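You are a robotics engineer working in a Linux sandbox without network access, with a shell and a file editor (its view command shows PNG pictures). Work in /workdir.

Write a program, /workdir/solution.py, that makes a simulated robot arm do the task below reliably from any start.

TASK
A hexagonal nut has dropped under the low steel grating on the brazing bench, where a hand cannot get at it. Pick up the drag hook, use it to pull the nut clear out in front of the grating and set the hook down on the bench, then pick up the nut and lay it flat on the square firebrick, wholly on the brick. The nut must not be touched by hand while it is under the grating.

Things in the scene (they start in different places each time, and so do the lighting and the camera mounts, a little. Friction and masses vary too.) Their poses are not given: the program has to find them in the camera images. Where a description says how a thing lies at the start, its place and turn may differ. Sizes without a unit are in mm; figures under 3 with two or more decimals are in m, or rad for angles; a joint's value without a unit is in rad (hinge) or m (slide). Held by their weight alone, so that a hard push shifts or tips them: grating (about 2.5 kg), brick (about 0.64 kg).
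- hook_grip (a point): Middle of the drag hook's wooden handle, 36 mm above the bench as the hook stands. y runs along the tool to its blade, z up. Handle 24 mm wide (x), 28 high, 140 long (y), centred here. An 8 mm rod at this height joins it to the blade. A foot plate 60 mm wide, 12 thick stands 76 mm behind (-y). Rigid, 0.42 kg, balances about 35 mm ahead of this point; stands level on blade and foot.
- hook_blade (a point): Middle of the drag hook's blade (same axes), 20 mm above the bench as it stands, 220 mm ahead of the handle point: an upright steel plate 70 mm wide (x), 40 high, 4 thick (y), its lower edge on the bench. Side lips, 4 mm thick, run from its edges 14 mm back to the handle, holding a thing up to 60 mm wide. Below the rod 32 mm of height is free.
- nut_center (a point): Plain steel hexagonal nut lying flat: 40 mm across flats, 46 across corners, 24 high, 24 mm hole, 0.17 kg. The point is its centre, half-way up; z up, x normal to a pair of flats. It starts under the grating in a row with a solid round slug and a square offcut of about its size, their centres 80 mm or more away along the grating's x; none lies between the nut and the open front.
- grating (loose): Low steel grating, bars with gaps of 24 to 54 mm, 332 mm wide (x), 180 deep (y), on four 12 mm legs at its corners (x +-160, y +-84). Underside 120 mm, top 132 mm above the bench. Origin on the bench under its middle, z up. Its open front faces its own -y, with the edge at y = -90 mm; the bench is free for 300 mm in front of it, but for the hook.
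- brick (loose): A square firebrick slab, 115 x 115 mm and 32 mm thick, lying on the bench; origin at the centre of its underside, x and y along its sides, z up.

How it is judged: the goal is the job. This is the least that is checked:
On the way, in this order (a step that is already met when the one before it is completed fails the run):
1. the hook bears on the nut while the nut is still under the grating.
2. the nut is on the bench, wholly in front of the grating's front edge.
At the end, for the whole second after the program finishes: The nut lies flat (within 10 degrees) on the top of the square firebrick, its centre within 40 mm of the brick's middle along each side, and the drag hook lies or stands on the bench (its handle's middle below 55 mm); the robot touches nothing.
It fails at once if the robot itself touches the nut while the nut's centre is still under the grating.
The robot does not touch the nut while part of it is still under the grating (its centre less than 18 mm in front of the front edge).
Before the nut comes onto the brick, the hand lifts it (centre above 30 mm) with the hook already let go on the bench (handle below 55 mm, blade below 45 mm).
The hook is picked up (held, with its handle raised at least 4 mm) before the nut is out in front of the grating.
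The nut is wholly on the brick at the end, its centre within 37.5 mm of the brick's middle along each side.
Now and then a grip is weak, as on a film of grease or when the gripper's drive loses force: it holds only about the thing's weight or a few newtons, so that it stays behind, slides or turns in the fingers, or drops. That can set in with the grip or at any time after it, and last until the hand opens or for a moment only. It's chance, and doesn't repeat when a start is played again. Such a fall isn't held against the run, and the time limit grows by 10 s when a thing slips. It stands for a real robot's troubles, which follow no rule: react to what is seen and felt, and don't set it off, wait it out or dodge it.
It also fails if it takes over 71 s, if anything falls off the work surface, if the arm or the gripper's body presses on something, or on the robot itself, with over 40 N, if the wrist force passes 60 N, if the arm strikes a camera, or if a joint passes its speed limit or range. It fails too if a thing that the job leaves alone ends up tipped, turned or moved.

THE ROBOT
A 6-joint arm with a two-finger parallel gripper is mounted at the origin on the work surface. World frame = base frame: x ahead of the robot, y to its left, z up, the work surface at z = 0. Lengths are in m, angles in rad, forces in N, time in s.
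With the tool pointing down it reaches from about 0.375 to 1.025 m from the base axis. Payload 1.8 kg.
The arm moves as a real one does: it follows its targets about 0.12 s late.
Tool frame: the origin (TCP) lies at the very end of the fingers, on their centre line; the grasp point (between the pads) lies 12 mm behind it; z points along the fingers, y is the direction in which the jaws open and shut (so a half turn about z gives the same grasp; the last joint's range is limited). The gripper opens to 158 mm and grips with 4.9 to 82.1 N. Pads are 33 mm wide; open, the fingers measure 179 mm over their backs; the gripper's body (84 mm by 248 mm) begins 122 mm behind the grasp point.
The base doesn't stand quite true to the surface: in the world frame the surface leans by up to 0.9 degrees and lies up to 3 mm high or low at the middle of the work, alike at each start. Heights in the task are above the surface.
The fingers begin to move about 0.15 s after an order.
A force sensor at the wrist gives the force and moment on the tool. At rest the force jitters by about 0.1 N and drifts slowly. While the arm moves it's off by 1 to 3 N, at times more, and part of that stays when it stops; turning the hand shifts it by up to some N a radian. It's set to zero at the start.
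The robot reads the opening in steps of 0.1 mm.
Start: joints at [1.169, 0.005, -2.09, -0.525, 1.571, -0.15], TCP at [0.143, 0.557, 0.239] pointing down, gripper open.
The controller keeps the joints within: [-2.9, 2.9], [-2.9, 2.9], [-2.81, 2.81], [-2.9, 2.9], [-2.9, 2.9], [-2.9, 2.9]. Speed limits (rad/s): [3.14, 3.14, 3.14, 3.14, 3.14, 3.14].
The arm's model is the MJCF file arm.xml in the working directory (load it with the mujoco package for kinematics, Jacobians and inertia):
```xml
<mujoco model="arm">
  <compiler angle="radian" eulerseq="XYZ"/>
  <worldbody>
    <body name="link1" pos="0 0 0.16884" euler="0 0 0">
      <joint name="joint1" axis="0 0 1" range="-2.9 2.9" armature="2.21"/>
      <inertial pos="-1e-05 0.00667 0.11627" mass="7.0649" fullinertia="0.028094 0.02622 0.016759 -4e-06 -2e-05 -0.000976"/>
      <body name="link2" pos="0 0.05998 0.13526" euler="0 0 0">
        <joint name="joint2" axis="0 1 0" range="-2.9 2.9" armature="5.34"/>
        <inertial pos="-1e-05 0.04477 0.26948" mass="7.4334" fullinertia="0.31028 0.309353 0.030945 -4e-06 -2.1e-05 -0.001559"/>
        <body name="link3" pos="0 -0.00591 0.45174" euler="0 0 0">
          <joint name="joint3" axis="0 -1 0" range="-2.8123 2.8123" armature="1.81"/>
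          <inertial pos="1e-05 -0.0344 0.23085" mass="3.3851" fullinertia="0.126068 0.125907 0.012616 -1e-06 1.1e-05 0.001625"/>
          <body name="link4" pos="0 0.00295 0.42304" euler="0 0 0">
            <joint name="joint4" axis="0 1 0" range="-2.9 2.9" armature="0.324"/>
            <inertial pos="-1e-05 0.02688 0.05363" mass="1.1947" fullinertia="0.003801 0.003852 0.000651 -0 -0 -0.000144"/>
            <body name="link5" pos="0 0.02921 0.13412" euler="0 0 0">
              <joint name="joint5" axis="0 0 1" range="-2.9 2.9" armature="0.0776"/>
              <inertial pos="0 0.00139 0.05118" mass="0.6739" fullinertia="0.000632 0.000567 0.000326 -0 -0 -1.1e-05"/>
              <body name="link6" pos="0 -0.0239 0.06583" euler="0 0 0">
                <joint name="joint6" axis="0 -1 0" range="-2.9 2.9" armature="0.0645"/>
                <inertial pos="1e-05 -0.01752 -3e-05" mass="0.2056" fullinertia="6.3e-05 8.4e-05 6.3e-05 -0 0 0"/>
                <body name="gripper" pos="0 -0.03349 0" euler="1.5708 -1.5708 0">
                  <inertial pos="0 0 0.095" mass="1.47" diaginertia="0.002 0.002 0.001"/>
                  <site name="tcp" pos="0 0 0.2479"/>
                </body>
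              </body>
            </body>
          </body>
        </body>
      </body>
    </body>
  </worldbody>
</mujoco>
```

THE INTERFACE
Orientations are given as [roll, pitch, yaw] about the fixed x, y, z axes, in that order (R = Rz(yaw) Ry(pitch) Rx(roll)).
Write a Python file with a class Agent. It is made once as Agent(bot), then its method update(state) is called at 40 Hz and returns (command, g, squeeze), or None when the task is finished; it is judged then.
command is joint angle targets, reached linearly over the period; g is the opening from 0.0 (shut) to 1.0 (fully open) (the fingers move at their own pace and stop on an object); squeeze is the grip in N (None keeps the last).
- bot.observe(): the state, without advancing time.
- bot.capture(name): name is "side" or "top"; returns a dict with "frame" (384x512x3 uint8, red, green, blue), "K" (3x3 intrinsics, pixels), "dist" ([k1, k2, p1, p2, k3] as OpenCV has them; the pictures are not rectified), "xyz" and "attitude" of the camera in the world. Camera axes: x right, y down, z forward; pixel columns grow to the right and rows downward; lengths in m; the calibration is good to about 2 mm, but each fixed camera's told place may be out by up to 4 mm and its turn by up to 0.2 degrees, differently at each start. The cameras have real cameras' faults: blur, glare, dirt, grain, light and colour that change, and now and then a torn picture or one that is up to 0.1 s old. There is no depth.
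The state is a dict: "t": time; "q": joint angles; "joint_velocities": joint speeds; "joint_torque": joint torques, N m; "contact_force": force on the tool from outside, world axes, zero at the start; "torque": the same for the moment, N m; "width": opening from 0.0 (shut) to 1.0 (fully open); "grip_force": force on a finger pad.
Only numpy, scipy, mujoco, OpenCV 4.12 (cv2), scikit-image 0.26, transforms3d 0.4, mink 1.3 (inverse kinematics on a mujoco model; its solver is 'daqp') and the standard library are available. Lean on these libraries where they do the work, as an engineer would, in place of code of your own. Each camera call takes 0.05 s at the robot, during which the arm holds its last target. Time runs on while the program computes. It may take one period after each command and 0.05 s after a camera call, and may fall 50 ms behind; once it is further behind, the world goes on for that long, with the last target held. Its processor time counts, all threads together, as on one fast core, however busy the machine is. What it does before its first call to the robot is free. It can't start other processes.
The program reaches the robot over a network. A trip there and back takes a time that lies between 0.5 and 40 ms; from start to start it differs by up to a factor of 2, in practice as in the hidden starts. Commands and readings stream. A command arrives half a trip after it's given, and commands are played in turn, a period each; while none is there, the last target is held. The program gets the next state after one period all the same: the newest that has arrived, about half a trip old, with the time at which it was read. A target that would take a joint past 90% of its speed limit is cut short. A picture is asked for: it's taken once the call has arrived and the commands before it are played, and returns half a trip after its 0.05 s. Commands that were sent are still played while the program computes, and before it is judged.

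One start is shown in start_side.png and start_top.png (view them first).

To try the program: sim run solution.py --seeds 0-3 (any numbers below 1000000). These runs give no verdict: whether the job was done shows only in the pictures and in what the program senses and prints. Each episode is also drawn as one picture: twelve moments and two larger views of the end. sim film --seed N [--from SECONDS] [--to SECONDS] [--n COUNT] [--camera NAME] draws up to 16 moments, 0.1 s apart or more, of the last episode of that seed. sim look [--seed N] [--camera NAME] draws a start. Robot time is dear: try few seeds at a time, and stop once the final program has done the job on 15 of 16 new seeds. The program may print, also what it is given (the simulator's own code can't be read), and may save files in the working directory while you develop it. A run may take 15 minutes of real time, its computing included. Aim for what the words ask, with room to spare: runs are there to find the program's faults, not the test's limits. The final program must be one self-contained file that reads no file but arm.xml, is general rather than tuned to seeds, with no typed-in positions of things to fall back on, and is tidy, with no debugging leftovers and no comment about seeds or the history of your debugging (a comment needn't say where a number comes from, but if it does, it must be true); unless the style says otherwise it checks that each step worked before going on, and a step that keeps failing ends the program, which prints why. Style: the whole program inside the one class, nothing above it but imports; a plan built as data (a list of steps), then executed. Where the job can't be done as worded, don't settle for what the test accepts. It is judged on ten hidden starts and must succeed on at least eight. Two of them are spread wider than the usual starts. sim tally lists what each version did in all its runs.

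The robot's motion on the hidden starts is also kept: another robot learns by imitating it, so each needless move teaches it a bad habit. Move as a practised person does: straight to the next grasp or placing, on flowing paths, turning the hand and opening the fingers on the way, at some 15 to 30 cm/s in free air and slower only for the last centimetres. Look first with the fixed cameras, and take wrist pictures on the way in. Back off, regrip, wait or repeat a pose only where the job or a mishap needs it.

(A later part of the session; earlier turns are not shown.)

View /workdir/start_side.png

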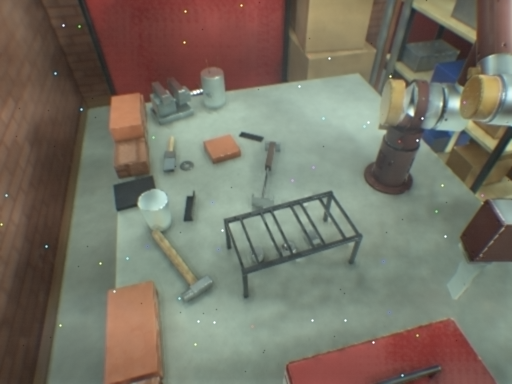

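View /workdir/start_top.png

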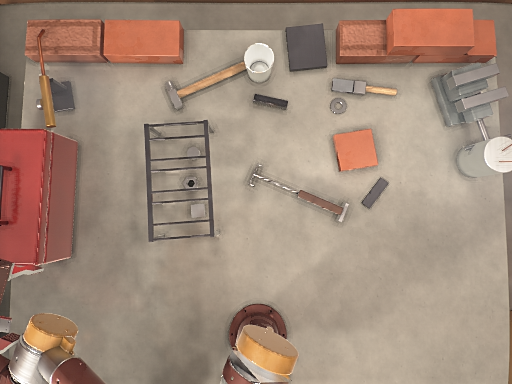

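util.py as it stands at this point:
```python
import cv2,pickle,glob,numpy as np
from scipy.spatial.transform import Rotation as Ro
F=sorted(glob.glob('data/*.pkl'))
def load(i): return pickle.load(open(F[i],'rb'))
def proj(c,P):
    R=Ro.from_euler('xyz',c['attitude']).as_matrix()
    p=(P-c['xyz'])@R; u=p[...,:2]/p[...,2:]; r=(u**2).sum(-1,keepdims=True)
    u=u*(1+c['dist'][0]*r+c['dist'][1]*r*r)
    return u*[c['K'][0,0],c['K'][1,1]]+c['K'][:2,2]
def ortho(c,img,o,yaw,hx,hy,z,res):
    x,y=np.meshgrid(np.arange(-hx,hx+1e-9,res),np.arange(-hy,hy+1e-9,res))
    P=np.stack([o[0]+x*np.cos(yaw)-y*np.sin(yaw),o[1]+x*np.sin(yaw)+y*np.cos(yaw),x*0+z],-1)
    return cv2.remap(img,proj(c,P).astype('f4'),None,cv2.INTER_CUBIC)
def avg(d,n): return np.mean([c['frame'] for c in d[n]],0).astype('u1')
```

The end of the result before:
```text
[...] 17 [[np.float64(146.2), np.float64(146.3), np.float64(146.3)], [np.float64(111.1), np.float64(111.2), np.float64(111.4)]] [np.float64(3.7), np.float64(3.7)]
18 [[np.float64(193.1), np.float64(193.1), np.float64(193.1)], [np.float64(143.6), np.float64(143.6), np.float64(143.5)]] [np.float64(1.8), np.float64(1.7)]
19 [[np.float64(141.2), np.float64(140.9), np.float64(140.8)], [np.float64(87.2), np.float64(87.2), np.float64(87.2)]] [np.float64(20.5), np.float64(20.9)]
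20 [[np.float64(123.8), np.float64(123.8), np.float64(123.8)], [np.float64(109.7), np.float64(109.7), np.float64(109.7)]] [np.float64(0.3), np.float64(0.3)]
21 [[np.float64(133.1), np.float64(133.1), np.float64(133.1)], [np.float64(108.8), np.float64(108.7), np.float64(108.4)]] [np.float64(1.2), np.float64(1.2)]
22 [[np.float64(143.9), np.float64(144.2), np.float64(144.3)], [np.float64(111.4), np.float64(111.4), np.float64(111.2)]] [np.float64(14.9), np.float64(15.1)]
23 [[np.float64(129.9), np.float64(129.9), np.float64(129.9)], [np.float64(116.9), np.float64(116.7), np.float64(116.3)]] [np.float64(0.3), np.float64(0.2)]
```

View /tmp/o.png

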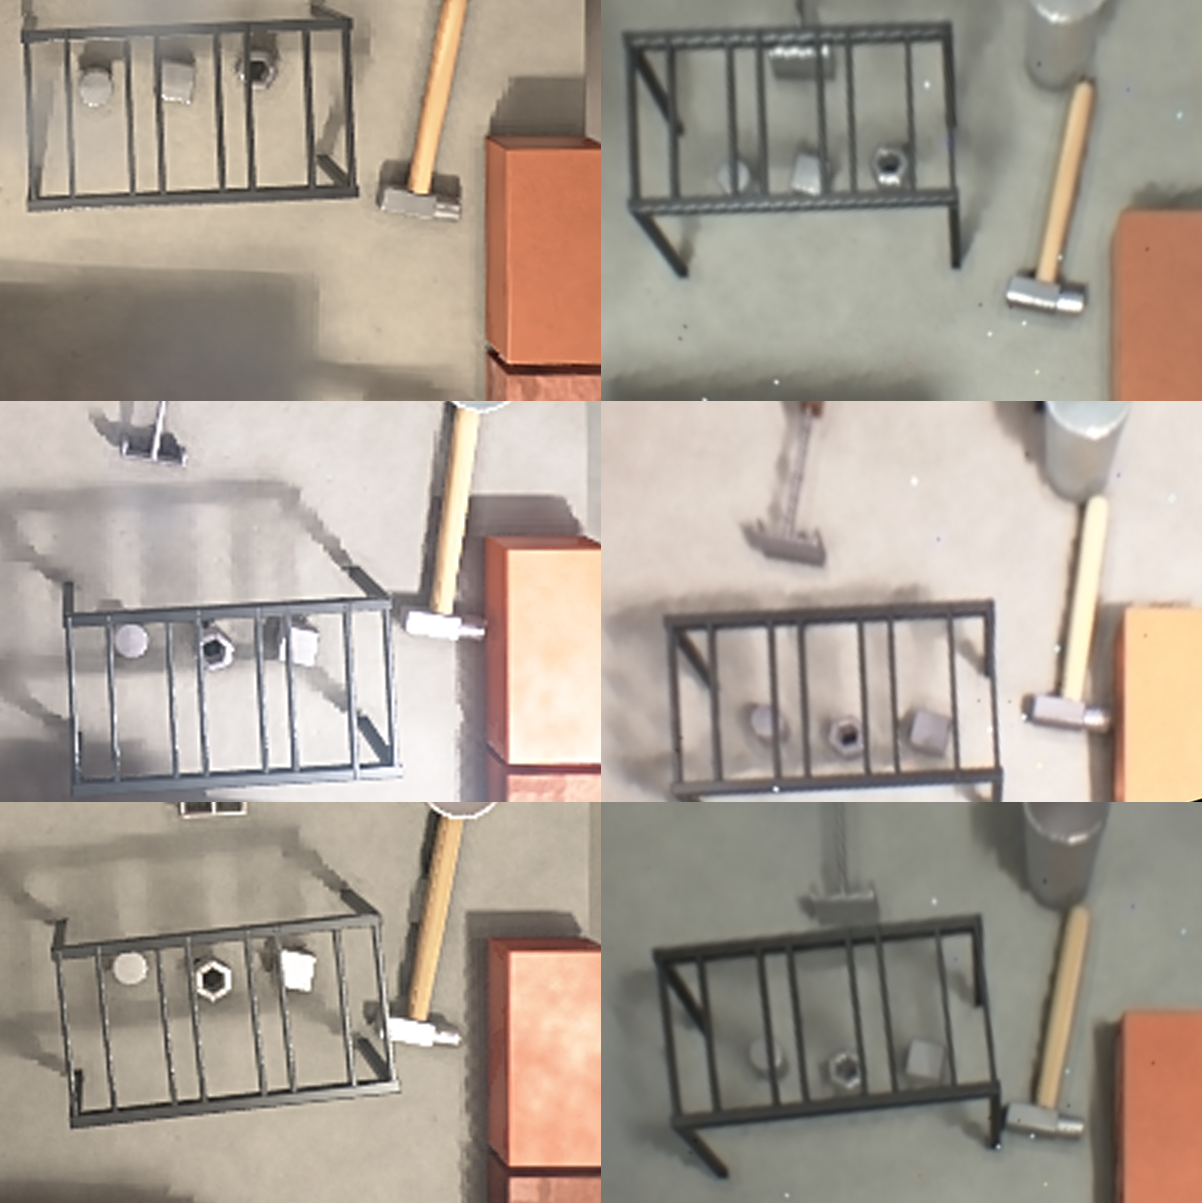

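```bash
cd /workdir; python - <<'E'
from util import *
rows=[]
for i in (0,6,8,11,13,19):
    d=load(i); r=[]
    for n in ('top','side'):
        im=np.median([c['frame'] for c in d[n]],0).astype('f4')
        o=ortho(d[n][0],im,(.65,-.05),0,.33,.45,.045,.003).clip(0,255)
        L=np.log(o+10)
        red=L[...,0]-L[...,1]; red-=np.median(red)
        yel=L[...,1]-L[...,2]; yel-=np.median(yel)
        g=L.mean(2); dark=cv2.morphologyEx(cv2.GaussianBlur(g,(0,0),.7),cv2.MORPH_BLACKHAT,np.ones((13,13)))
        r+=[o]+[np.dstack([(a*s).clip(0,255)]*3) for a,s in((red,400),(yel,400),(dark,300))]
    rows.append(np.hstack(r))
cv2.imwrite('/tmp/o.png',np.vstack(rows)[:,:,::-1])
E
```

View /tmp/o.png

```text
[ WARN:0@1.241] global loadsave.cpp:1063 imwrite_ Unsupported depth image for selected encoder is fallbacked to CV_8U.
```

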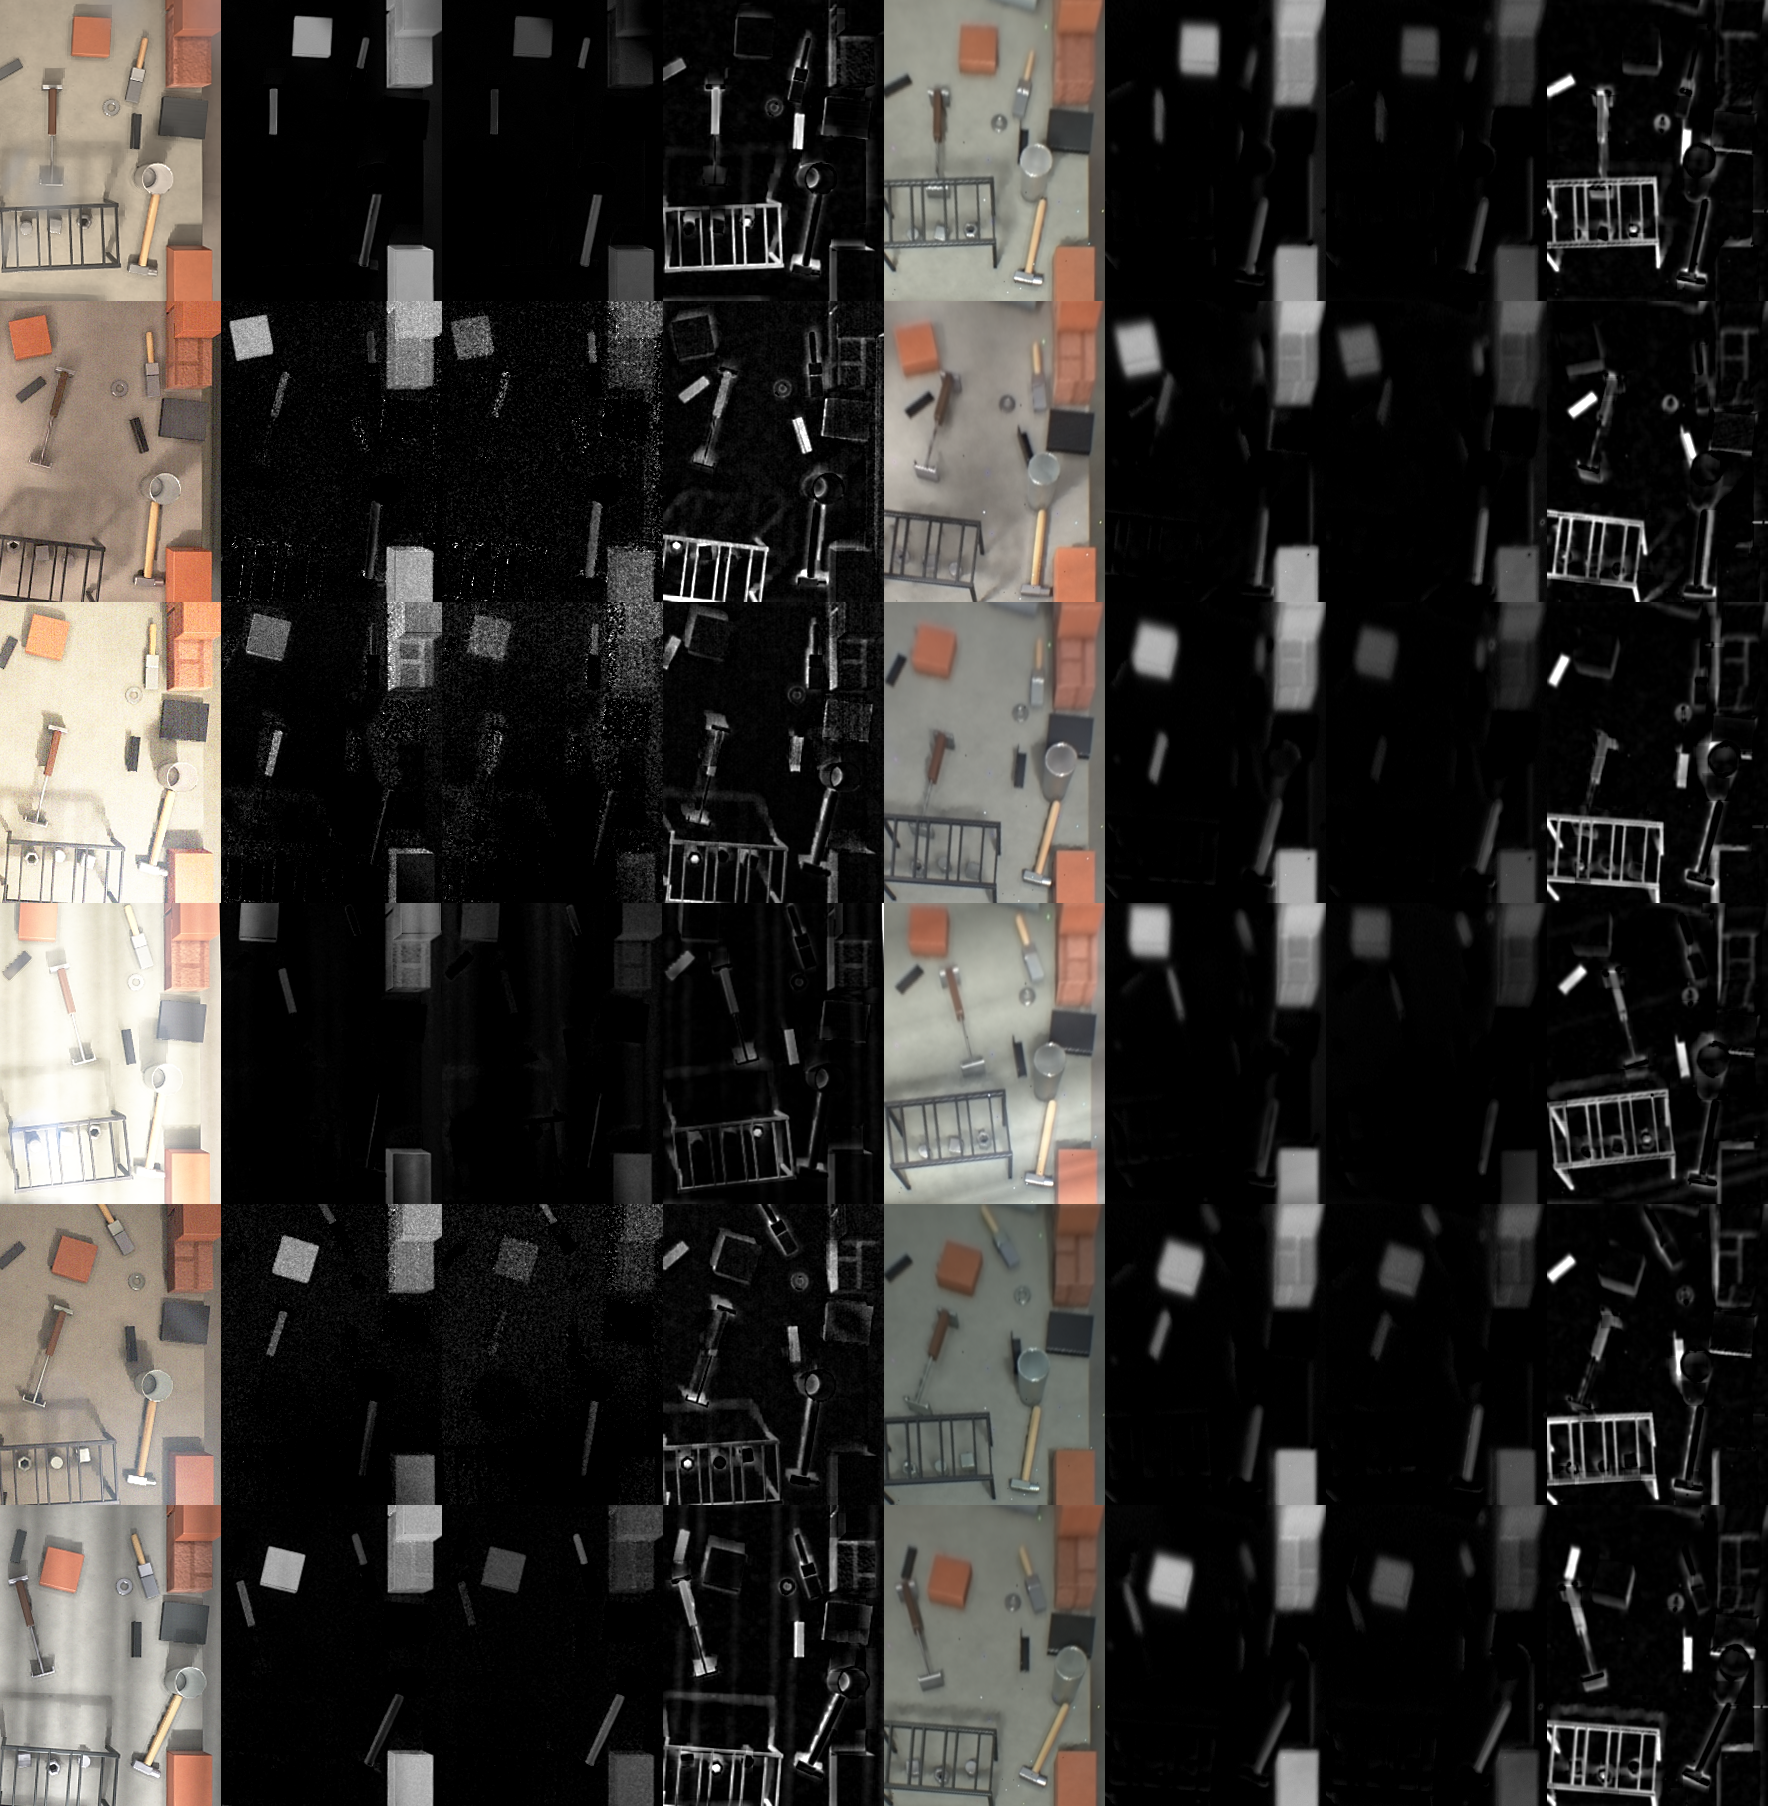

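```bash
cd /workdir; cat > vis.py <<'E'
import cv2
import numpy as np
from scipy.spatial.transform import Rotation


class Vision:
    GRATING_HALF = np.array([0.166, 0.090])
    GRATING_TOP = 0.132
    BARS = (0.030, 0.060, 0.120, 0.160)
    BENCH = np.array([0., 0., 0.])
    WORK_CENTRE = np.array([0.62, 0.0])
    WORK_HALF = (0.36, 0.56)

    def bench(self, xy):
        return self.BENCH[0] + np.asarray(xy) @ self.BENCH[1:]

    @staticmethod
    def turn(yaw):
        c, s = np.cos(yaw), np.sin(yaw)
        return np.array([[c, -s], [s, c]])

    def to_world(self, frame, xy):
        return frame[:2] + np.asarray(xy) @ self.turn(frame[2]).T

    def to_local(self, frame, xy):
        return (np.asarray(xy) - frame[:2]) @ self.turn(frame[2])

    @staticmethod
    def grid(half, step):
        axes = [np.arange(-round(h / step), round(h / step) + 1) * step for h in half]
        return np.stack(np.meshgrid(*axes), axis=-1)

    def mkview(self, shots):
        view = dict(shots[0])
        view["image"] = np.median([s["frame"] for s in shots], axis=0).astype(np.float32)
        view["R"] = Rotation.from_euler("xyz", view["attitude"]).as_matrix()
        return view

    def sample(self, view, xy, height):
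        points = np.concatenate([xy, (self.bench(xy) + height)[..., None]], axis=-1)
        rays = (points - view["xyz"]) @ view["R"]
        uv = rays[..., :2] / rays[..., 2:]
        r2 = (uv ** 2).sum(axis=-1, keepdims=True)
        k1, k2, _, _, k3 = view["dist"]
        uv = uv * (1 + r2 * (k1 + r2 * (k2 + r2 * k3)))
        pixels = (uv * np.diag(view["K"])[:2] + view["K"][:2, 2]).astype(np.float32)
        colour = cv2.remap(view["image"], pixels, None, cv2.INTER_LINEAR, borderMode=cv2.BORDER_REPLICATE)
        return np.log(colour + 15)

    @staticmethod
    def darkness(colour, step, size):
        grey = cv2.GaussianBlur(colour.mean(axis=2), (0, 0), 0.0015 / step)
        side = int(size / step) | 1
        return cv2.morphologyEx(grey, cv2.MORPH_BLACKHAT, np.ones((side, side), np.uint8))

    @staticmethod
    def redness(colour, step):
        red = cv2.GaussianBlur(colour[..., 0] - colour[..., 1], (0, 0), 0.002 / step)
        return red - np.median(red)

    def grating_cue(self, colour, step):
        return np.minimum(self.darkness(colour, step, 0.022), 0.4)

    def handle_cue(self, colour, step):
        dark = self.darkness(colour, step, 0.060)
        return np.clip(self.redness(colour, step), 0, 0.3) * np.clip(dark / 0.25, 0, 1)

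    def brick_cue(self, colour, step):
        return np.clip(self.redness(colour, step), 0, 0.5)

    def grating_shape(self, xy):
        x, y = np.abs(xy[..., 0]), np.abs(xy[..., 1])
        bars = np.abs(x[..., None] - self.BARS).min(axis=-1) < 0.0035
        return (bars | (y > 0.078)) & (x < 0.166) & (y < 0.090)

    def looks(self):
        box = lambda hx, hy: lambda xy: (np.abs(xy) < (hx, hy)).all(axis=-1)
        return {
            "grating": dict(cue=self.grating_cue, shape=self.grating_shape, half=(0.176, 0.100), height=0.127, period=np.pi, turn=3),
            "handle": dict(cue=self.handle_cue, shape=box(0.012, 0.070), half=(0.032, 0.096), height=0.046, period=np.pi, turn=6),
            "brick": dict(cue=self.brick_cue, shape=box(0.0575, 0.0575), half=(0.084, 0.084), height=0.030, period=np.pi / 2, turn=9),
        }

    def match(self, views, look, frame, half, step, yaws):
        xy = self.to_world(frame, self.grid(half, step))
        cue = np.mean([look["cue"](self.sample(v, xy, look["height"]), step) for v in views], axis=0)
        reach = np.hypot(*look["half"])
        cells = self.grid((reach, reach), step)
        best = (-np.inf, None)
        for yaw in yaws:
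            local = cells @ self.turn(yaw)
            inside = cv2.GaussianBlur(look["shape"](local).astype(np.float32), (0, 0), 0.002 / step)
            around = (np.abs(local) < look["half"]).all(axis=-1) * (1 - inside)
            kernel = inside / inside.sum() - around / around.sum()
            score = cv2.filter2D(cue, -1, kernel, borderType=cv2.BORDER_CONSTANT)
            _, peak, _, (col, row) = cv2.minMaxLoc(score)
            if peak > best[0]:
                best = (peak, np.r_[xy[row, col], frame[2] + yaw])
        return best

    def locate(self, views, name):
        look = self.looks()[name]
        turn = np.radians(look["turn"])
        return self.match(views, look, np.r_[self.WORK_CENTRE, 0], self.WORK_HALF, 0.004, np.arange(0, look["period"], turn))

    def refine(self, view, name, frame):
        look = self.looks()[name]
        turn = np.radians(look["turn"])
        return self.match([view], look, frame, np.add(look["half"], 0.03), 0.0015, np.linspace(-turn, turn, 11))
E
cat > t1.py <<'E'
from util import *
from vis import Vision
import time
cv2.setNumThreads(1)
V=Vision(); np.set_printoptions(precision=3,suppress=True,linewidth=200)
res=[];ims=[]
for i in range(len(F)):
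    d=load(i); t=time.time(); vs=[V.mkview(d[n]) for n in('top','side')]; r={}
    s=''
    for n in('grating','handle','brick'):
        sc,f=V.locate(vs,n); a=V.refine(vs[0],n,f); b=V.refine(vs[1],n,f); r[n]=(a[1],b[1])
        s+=f' {sc:.2f} {a[0]:.2f} {b[0]:.2f} {a[1]} d{np.round((b[1]-a[1])*1000)}'
    print(i,f'{time.time()-t:.2f}',s); res.append(r)
    ims.append(np.hstack([(np.exp(V.sample(vs[k],V.to_world(r['grating'][k]*[1,1,0]+[0,0,(r['grating'][k][2]+1.57)%np.pi-1.57],V.grid((.16,.07),.001)+[0,-.02]),.024))-15) for k in(0,1)]))
pickle.dump(res,open('/tmp/res.pkl','wb'))
cv2.imwrite('/tmp/o.png',np.vstack([np.hstack(ims[i:i+3]) for i in range(0,24,3)])[:,:,::-1].astype('u1'))
E
python t1.py
```

View /tmp/o.png

```text
0 1.17  0.18 0.23 0.18 [0.49  0.193 3.1  ] d[0. 4. 0.] 0.15 0.18 0.14 [ 0.476 -0.166  0.   ] d[ 5. 14.  0.] 0.28 0.32 0.25 [ 0.595 -0.395  0.063] d[  6.  24. -31.]
1 1.17  0.14 0.16 0.20 [0.557 0.202 0.073] d[ 4.  2. 10.] 0.15 0.10 0.09 [0.83  0.312 0.   ] d[6. 9. 0.] 0.32 0.37 0.27 [ 0.519 -0.394  1.382] d[ 6. 16.  0.]
2 1.27  0.18 0.19 0.21 [0.538 0.347 3.089] d[  3.   7. -21.] 0.16 0.03 0.04 [0.833 0.301 0.   ] d[  8. 109.   0.] 0.28 0.33 0.24 [ 0.404 -0.382  0.094] d[  7.  21. -31.]
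3 1.25  0.19 0.25 0.25 [0.572 0.283 0.031] d[  3.   6. -21.] 0.18 0.21 0.17 [ 0.579 -0.072  3.037] d[5. 8. 0.] 0.29 0.34 0.26 [ 0.63  -0.331  0.22 ] d[ 5. 19.  0.]
4 1.15  0.19 0.17 0.26 [0.53  0.372 3.089] d[ 2.  4. 10.] 0.18 0.24 0.12 [0.83  0.329 0.   ] d[2. 9. 0.] 0.20 0.27 0.15 [ 0.526 -0.395  0.094] d[  5.  33. -31.]
5 1.14  0.17 0.15 0.26 [0.46  0.328 0.052] d[1. 6. 0.] 0.16 0.02 0.04 [0.83  0.401 0.   ] d[6. 2. 0.] 0.29 0.33 0.25 [ 0.416 -0.362  0.126] d[  8.  15. -31.]
6 1.19  0.23 0.28 0.25 [0.441 0.288 0.126] d[-0.  3.  0.] 0.12 0.08 0.11 [0.885 0.484 1.571] d[ 3. -5.  0.] 0.30 0.35 0.25 [ 0.41  -0.397  1.382] d[  6.  26. -31.]
7 1.15  0.18 0.23 0.24 [0.52  0.292 3.089] d[  3.   6. -10.] 0.19 0.23 0.18 [ 0.564 -0.061  2.827] d[6. 9. 0.] 0.31 0.37 0.25 [ 0.569 -0.373  0.   ] d[  7.   6. -31.]
8 1.22  0.15 0.16 0.24 [0.5   0.289 0.052] d[-2. 10. 10.] 0.19 0.23 0.17 [ 0.475 -0.049  0.209] d[ 3. 14. 21.] 0.20 0.18 0.25 [ 0.46  -0.398  0.22 ] d[  6.  27. -31.]
9 1.22  0.19 0.24 0.20 [0.53  0.277 0.073] d[0. 0. 0.] 0.16 0.19 0.15 [ 0.517 -0.139  0.314] d[ 2.  7. 21.] 0.27 0.32 0.22 [ 0.468 -0.373  1.288] d[ 8. 20. 31.]
10 1.09  0.13 0.24 0.12 [0.529 0.269 0.052] d[  6.   6. -31.] 0.12 0.24 0.03 [0.826 0.363 0.   ] d[ 50. -57.   0.] 0.30 0.39 0.25 [ 0.604 -0.367  1.351] d[12. 21.  0.]
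11 1.12  0.09 0.11 0.18 [0.519 0.229 3.026] d[  9.   4. -10.] 0.09 0.01 0.02 [ 0.848 -0.435  0.021] d[  8.   9. -42.] 0.21 0.04 0.09 [ 0.921 -0.561  0.   ] d[ 0.  0. 31.]
12 1.09  0.20 0.23 0.25 [0.563 0.33  3.058] d[ 3. -2. 10.] 0.13 0.21 0.07 [ 0.827 -0.307  0.   ] d[54. 43.  0.] 0.28 0.34 0.24 [ 0.605 -0.231  1.319] d[ 9. 14.  0.]
13 1.20  0.15 0.13 0.22 [0.485 0.285 3.068] d[-3.  2. 21.] 0.16 0.15 0.17 [ 0.485 -0.112  0.314] d[ -1.   3. -21.] 0.27 0.30 0.24 [ 0.544 -0.339  0.283] d[ -2.  15. -31.]
14 1.20  0.18 0.18 0.26 [0.569 0.284 0.084] d[ 5. -3. 10.] 0.15 0.03 0.02 [ 0.85  -0.511 -0.105] d[  0. -36. 105.] 0.30 0.35 0.26 [ 0.496 -0.298  1.288] d[10. 16. 31.]
15 1.16  0.20 0.20 0.26 [0.524 0.296 3.016] d[ 2.  4. 10.] 0.18 0.21 0.12 [0.83  0.371 0.   ] d[3. 0. 0.] 0.32 0.40 0.24 [ 0.456 -0.376  0.188] d[  0.   8. -94.]
16 1.25  0.17 0.21 0.25 [0.549 0.305 3.1  ] d[ 6.  4. 10.] 0.17 0.15 0.14 [0.827 0.367 0.   ] d[6. 2. 0.] 0.28 0.33 0.25 [ 0.489 -0.316  1.351] d[11. 24.  0.]
17 1.26  0.19 0.27 0.19 [0.568 0.153 0.063] d[ 3. -1.  0.] 0.13 0.17 0.12 [ 0.504 -0.217  2.786] d[ 8.  4. 42.] 0.28 0.32 0.25 [ 0.626 -0.225  1.288] d[10. 12.  0.]
18 1.22  0.19 0.23 0.24 [0.508 0.225 3.037] d[ 1.  7. 10.] 0.18 0.21 0.14 [ 0.536 -0.089  0.   ] d[ 1. 12.  0.] 0.23 0.23 0.24 [ 0.492 -0.401  0.251] d[  5.  27. -63.]
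19 1.21  0.15 0.20 0.23 [0.484 0.301 0.084] d[  6.   6. -10.] 0.15 0.02 0.02 [0.883 0.424 0.042] d[-41. -97. -42.] 0.29 0.35 0.27 [ 0.506 -0.311  0.22 ] d[ 7. 22.  0.]
20 1.17  0.14 0.14 0.22 [0.537 0.348 3.131] d[  3.   3. -21.] 0.18 0.03 0.05 [0.832 0.326 0.   ] d[ 7. 11.  0.] 0.31 0.37 0.26 [ 0.549 -0.324  1.288] d[ 9. 18. 31.]
21 1.18  0.15 0.22 0.20 [0.54  0.268 0.105] d[-7. -4.  0.] 0.16 0.18 0.14 [ 0.551 -0.088  0.   ] d[-4.  8.  0.] 0.31 0.37 0.28 [ 0.572 -0.305  0.094] d[-6. 19.  0.]
22 1.19  0.20 0.20 0.24 [0.473 0.198 3.047] d[0. 1. 0.] 0.13 0.04 0.07 [0.878 0.426 2.932] d[-21. 116. 105.] 0.28 0.32 0.24 [ 0.404 -0.428  1.477] d[ 8. 22.  0.]
23 1.19  0.15 0.17 0.23 [0.443 0.312 0.105] d[-1.  6.  0.] 0.16 0.19 0.14 [ 0.464 -0.2    2.827] d[ 5. 10.  0.] 0.32 0.38 0.29 [ 0.611 -0.243  0.188] d[ 3. 20.  0.]
```

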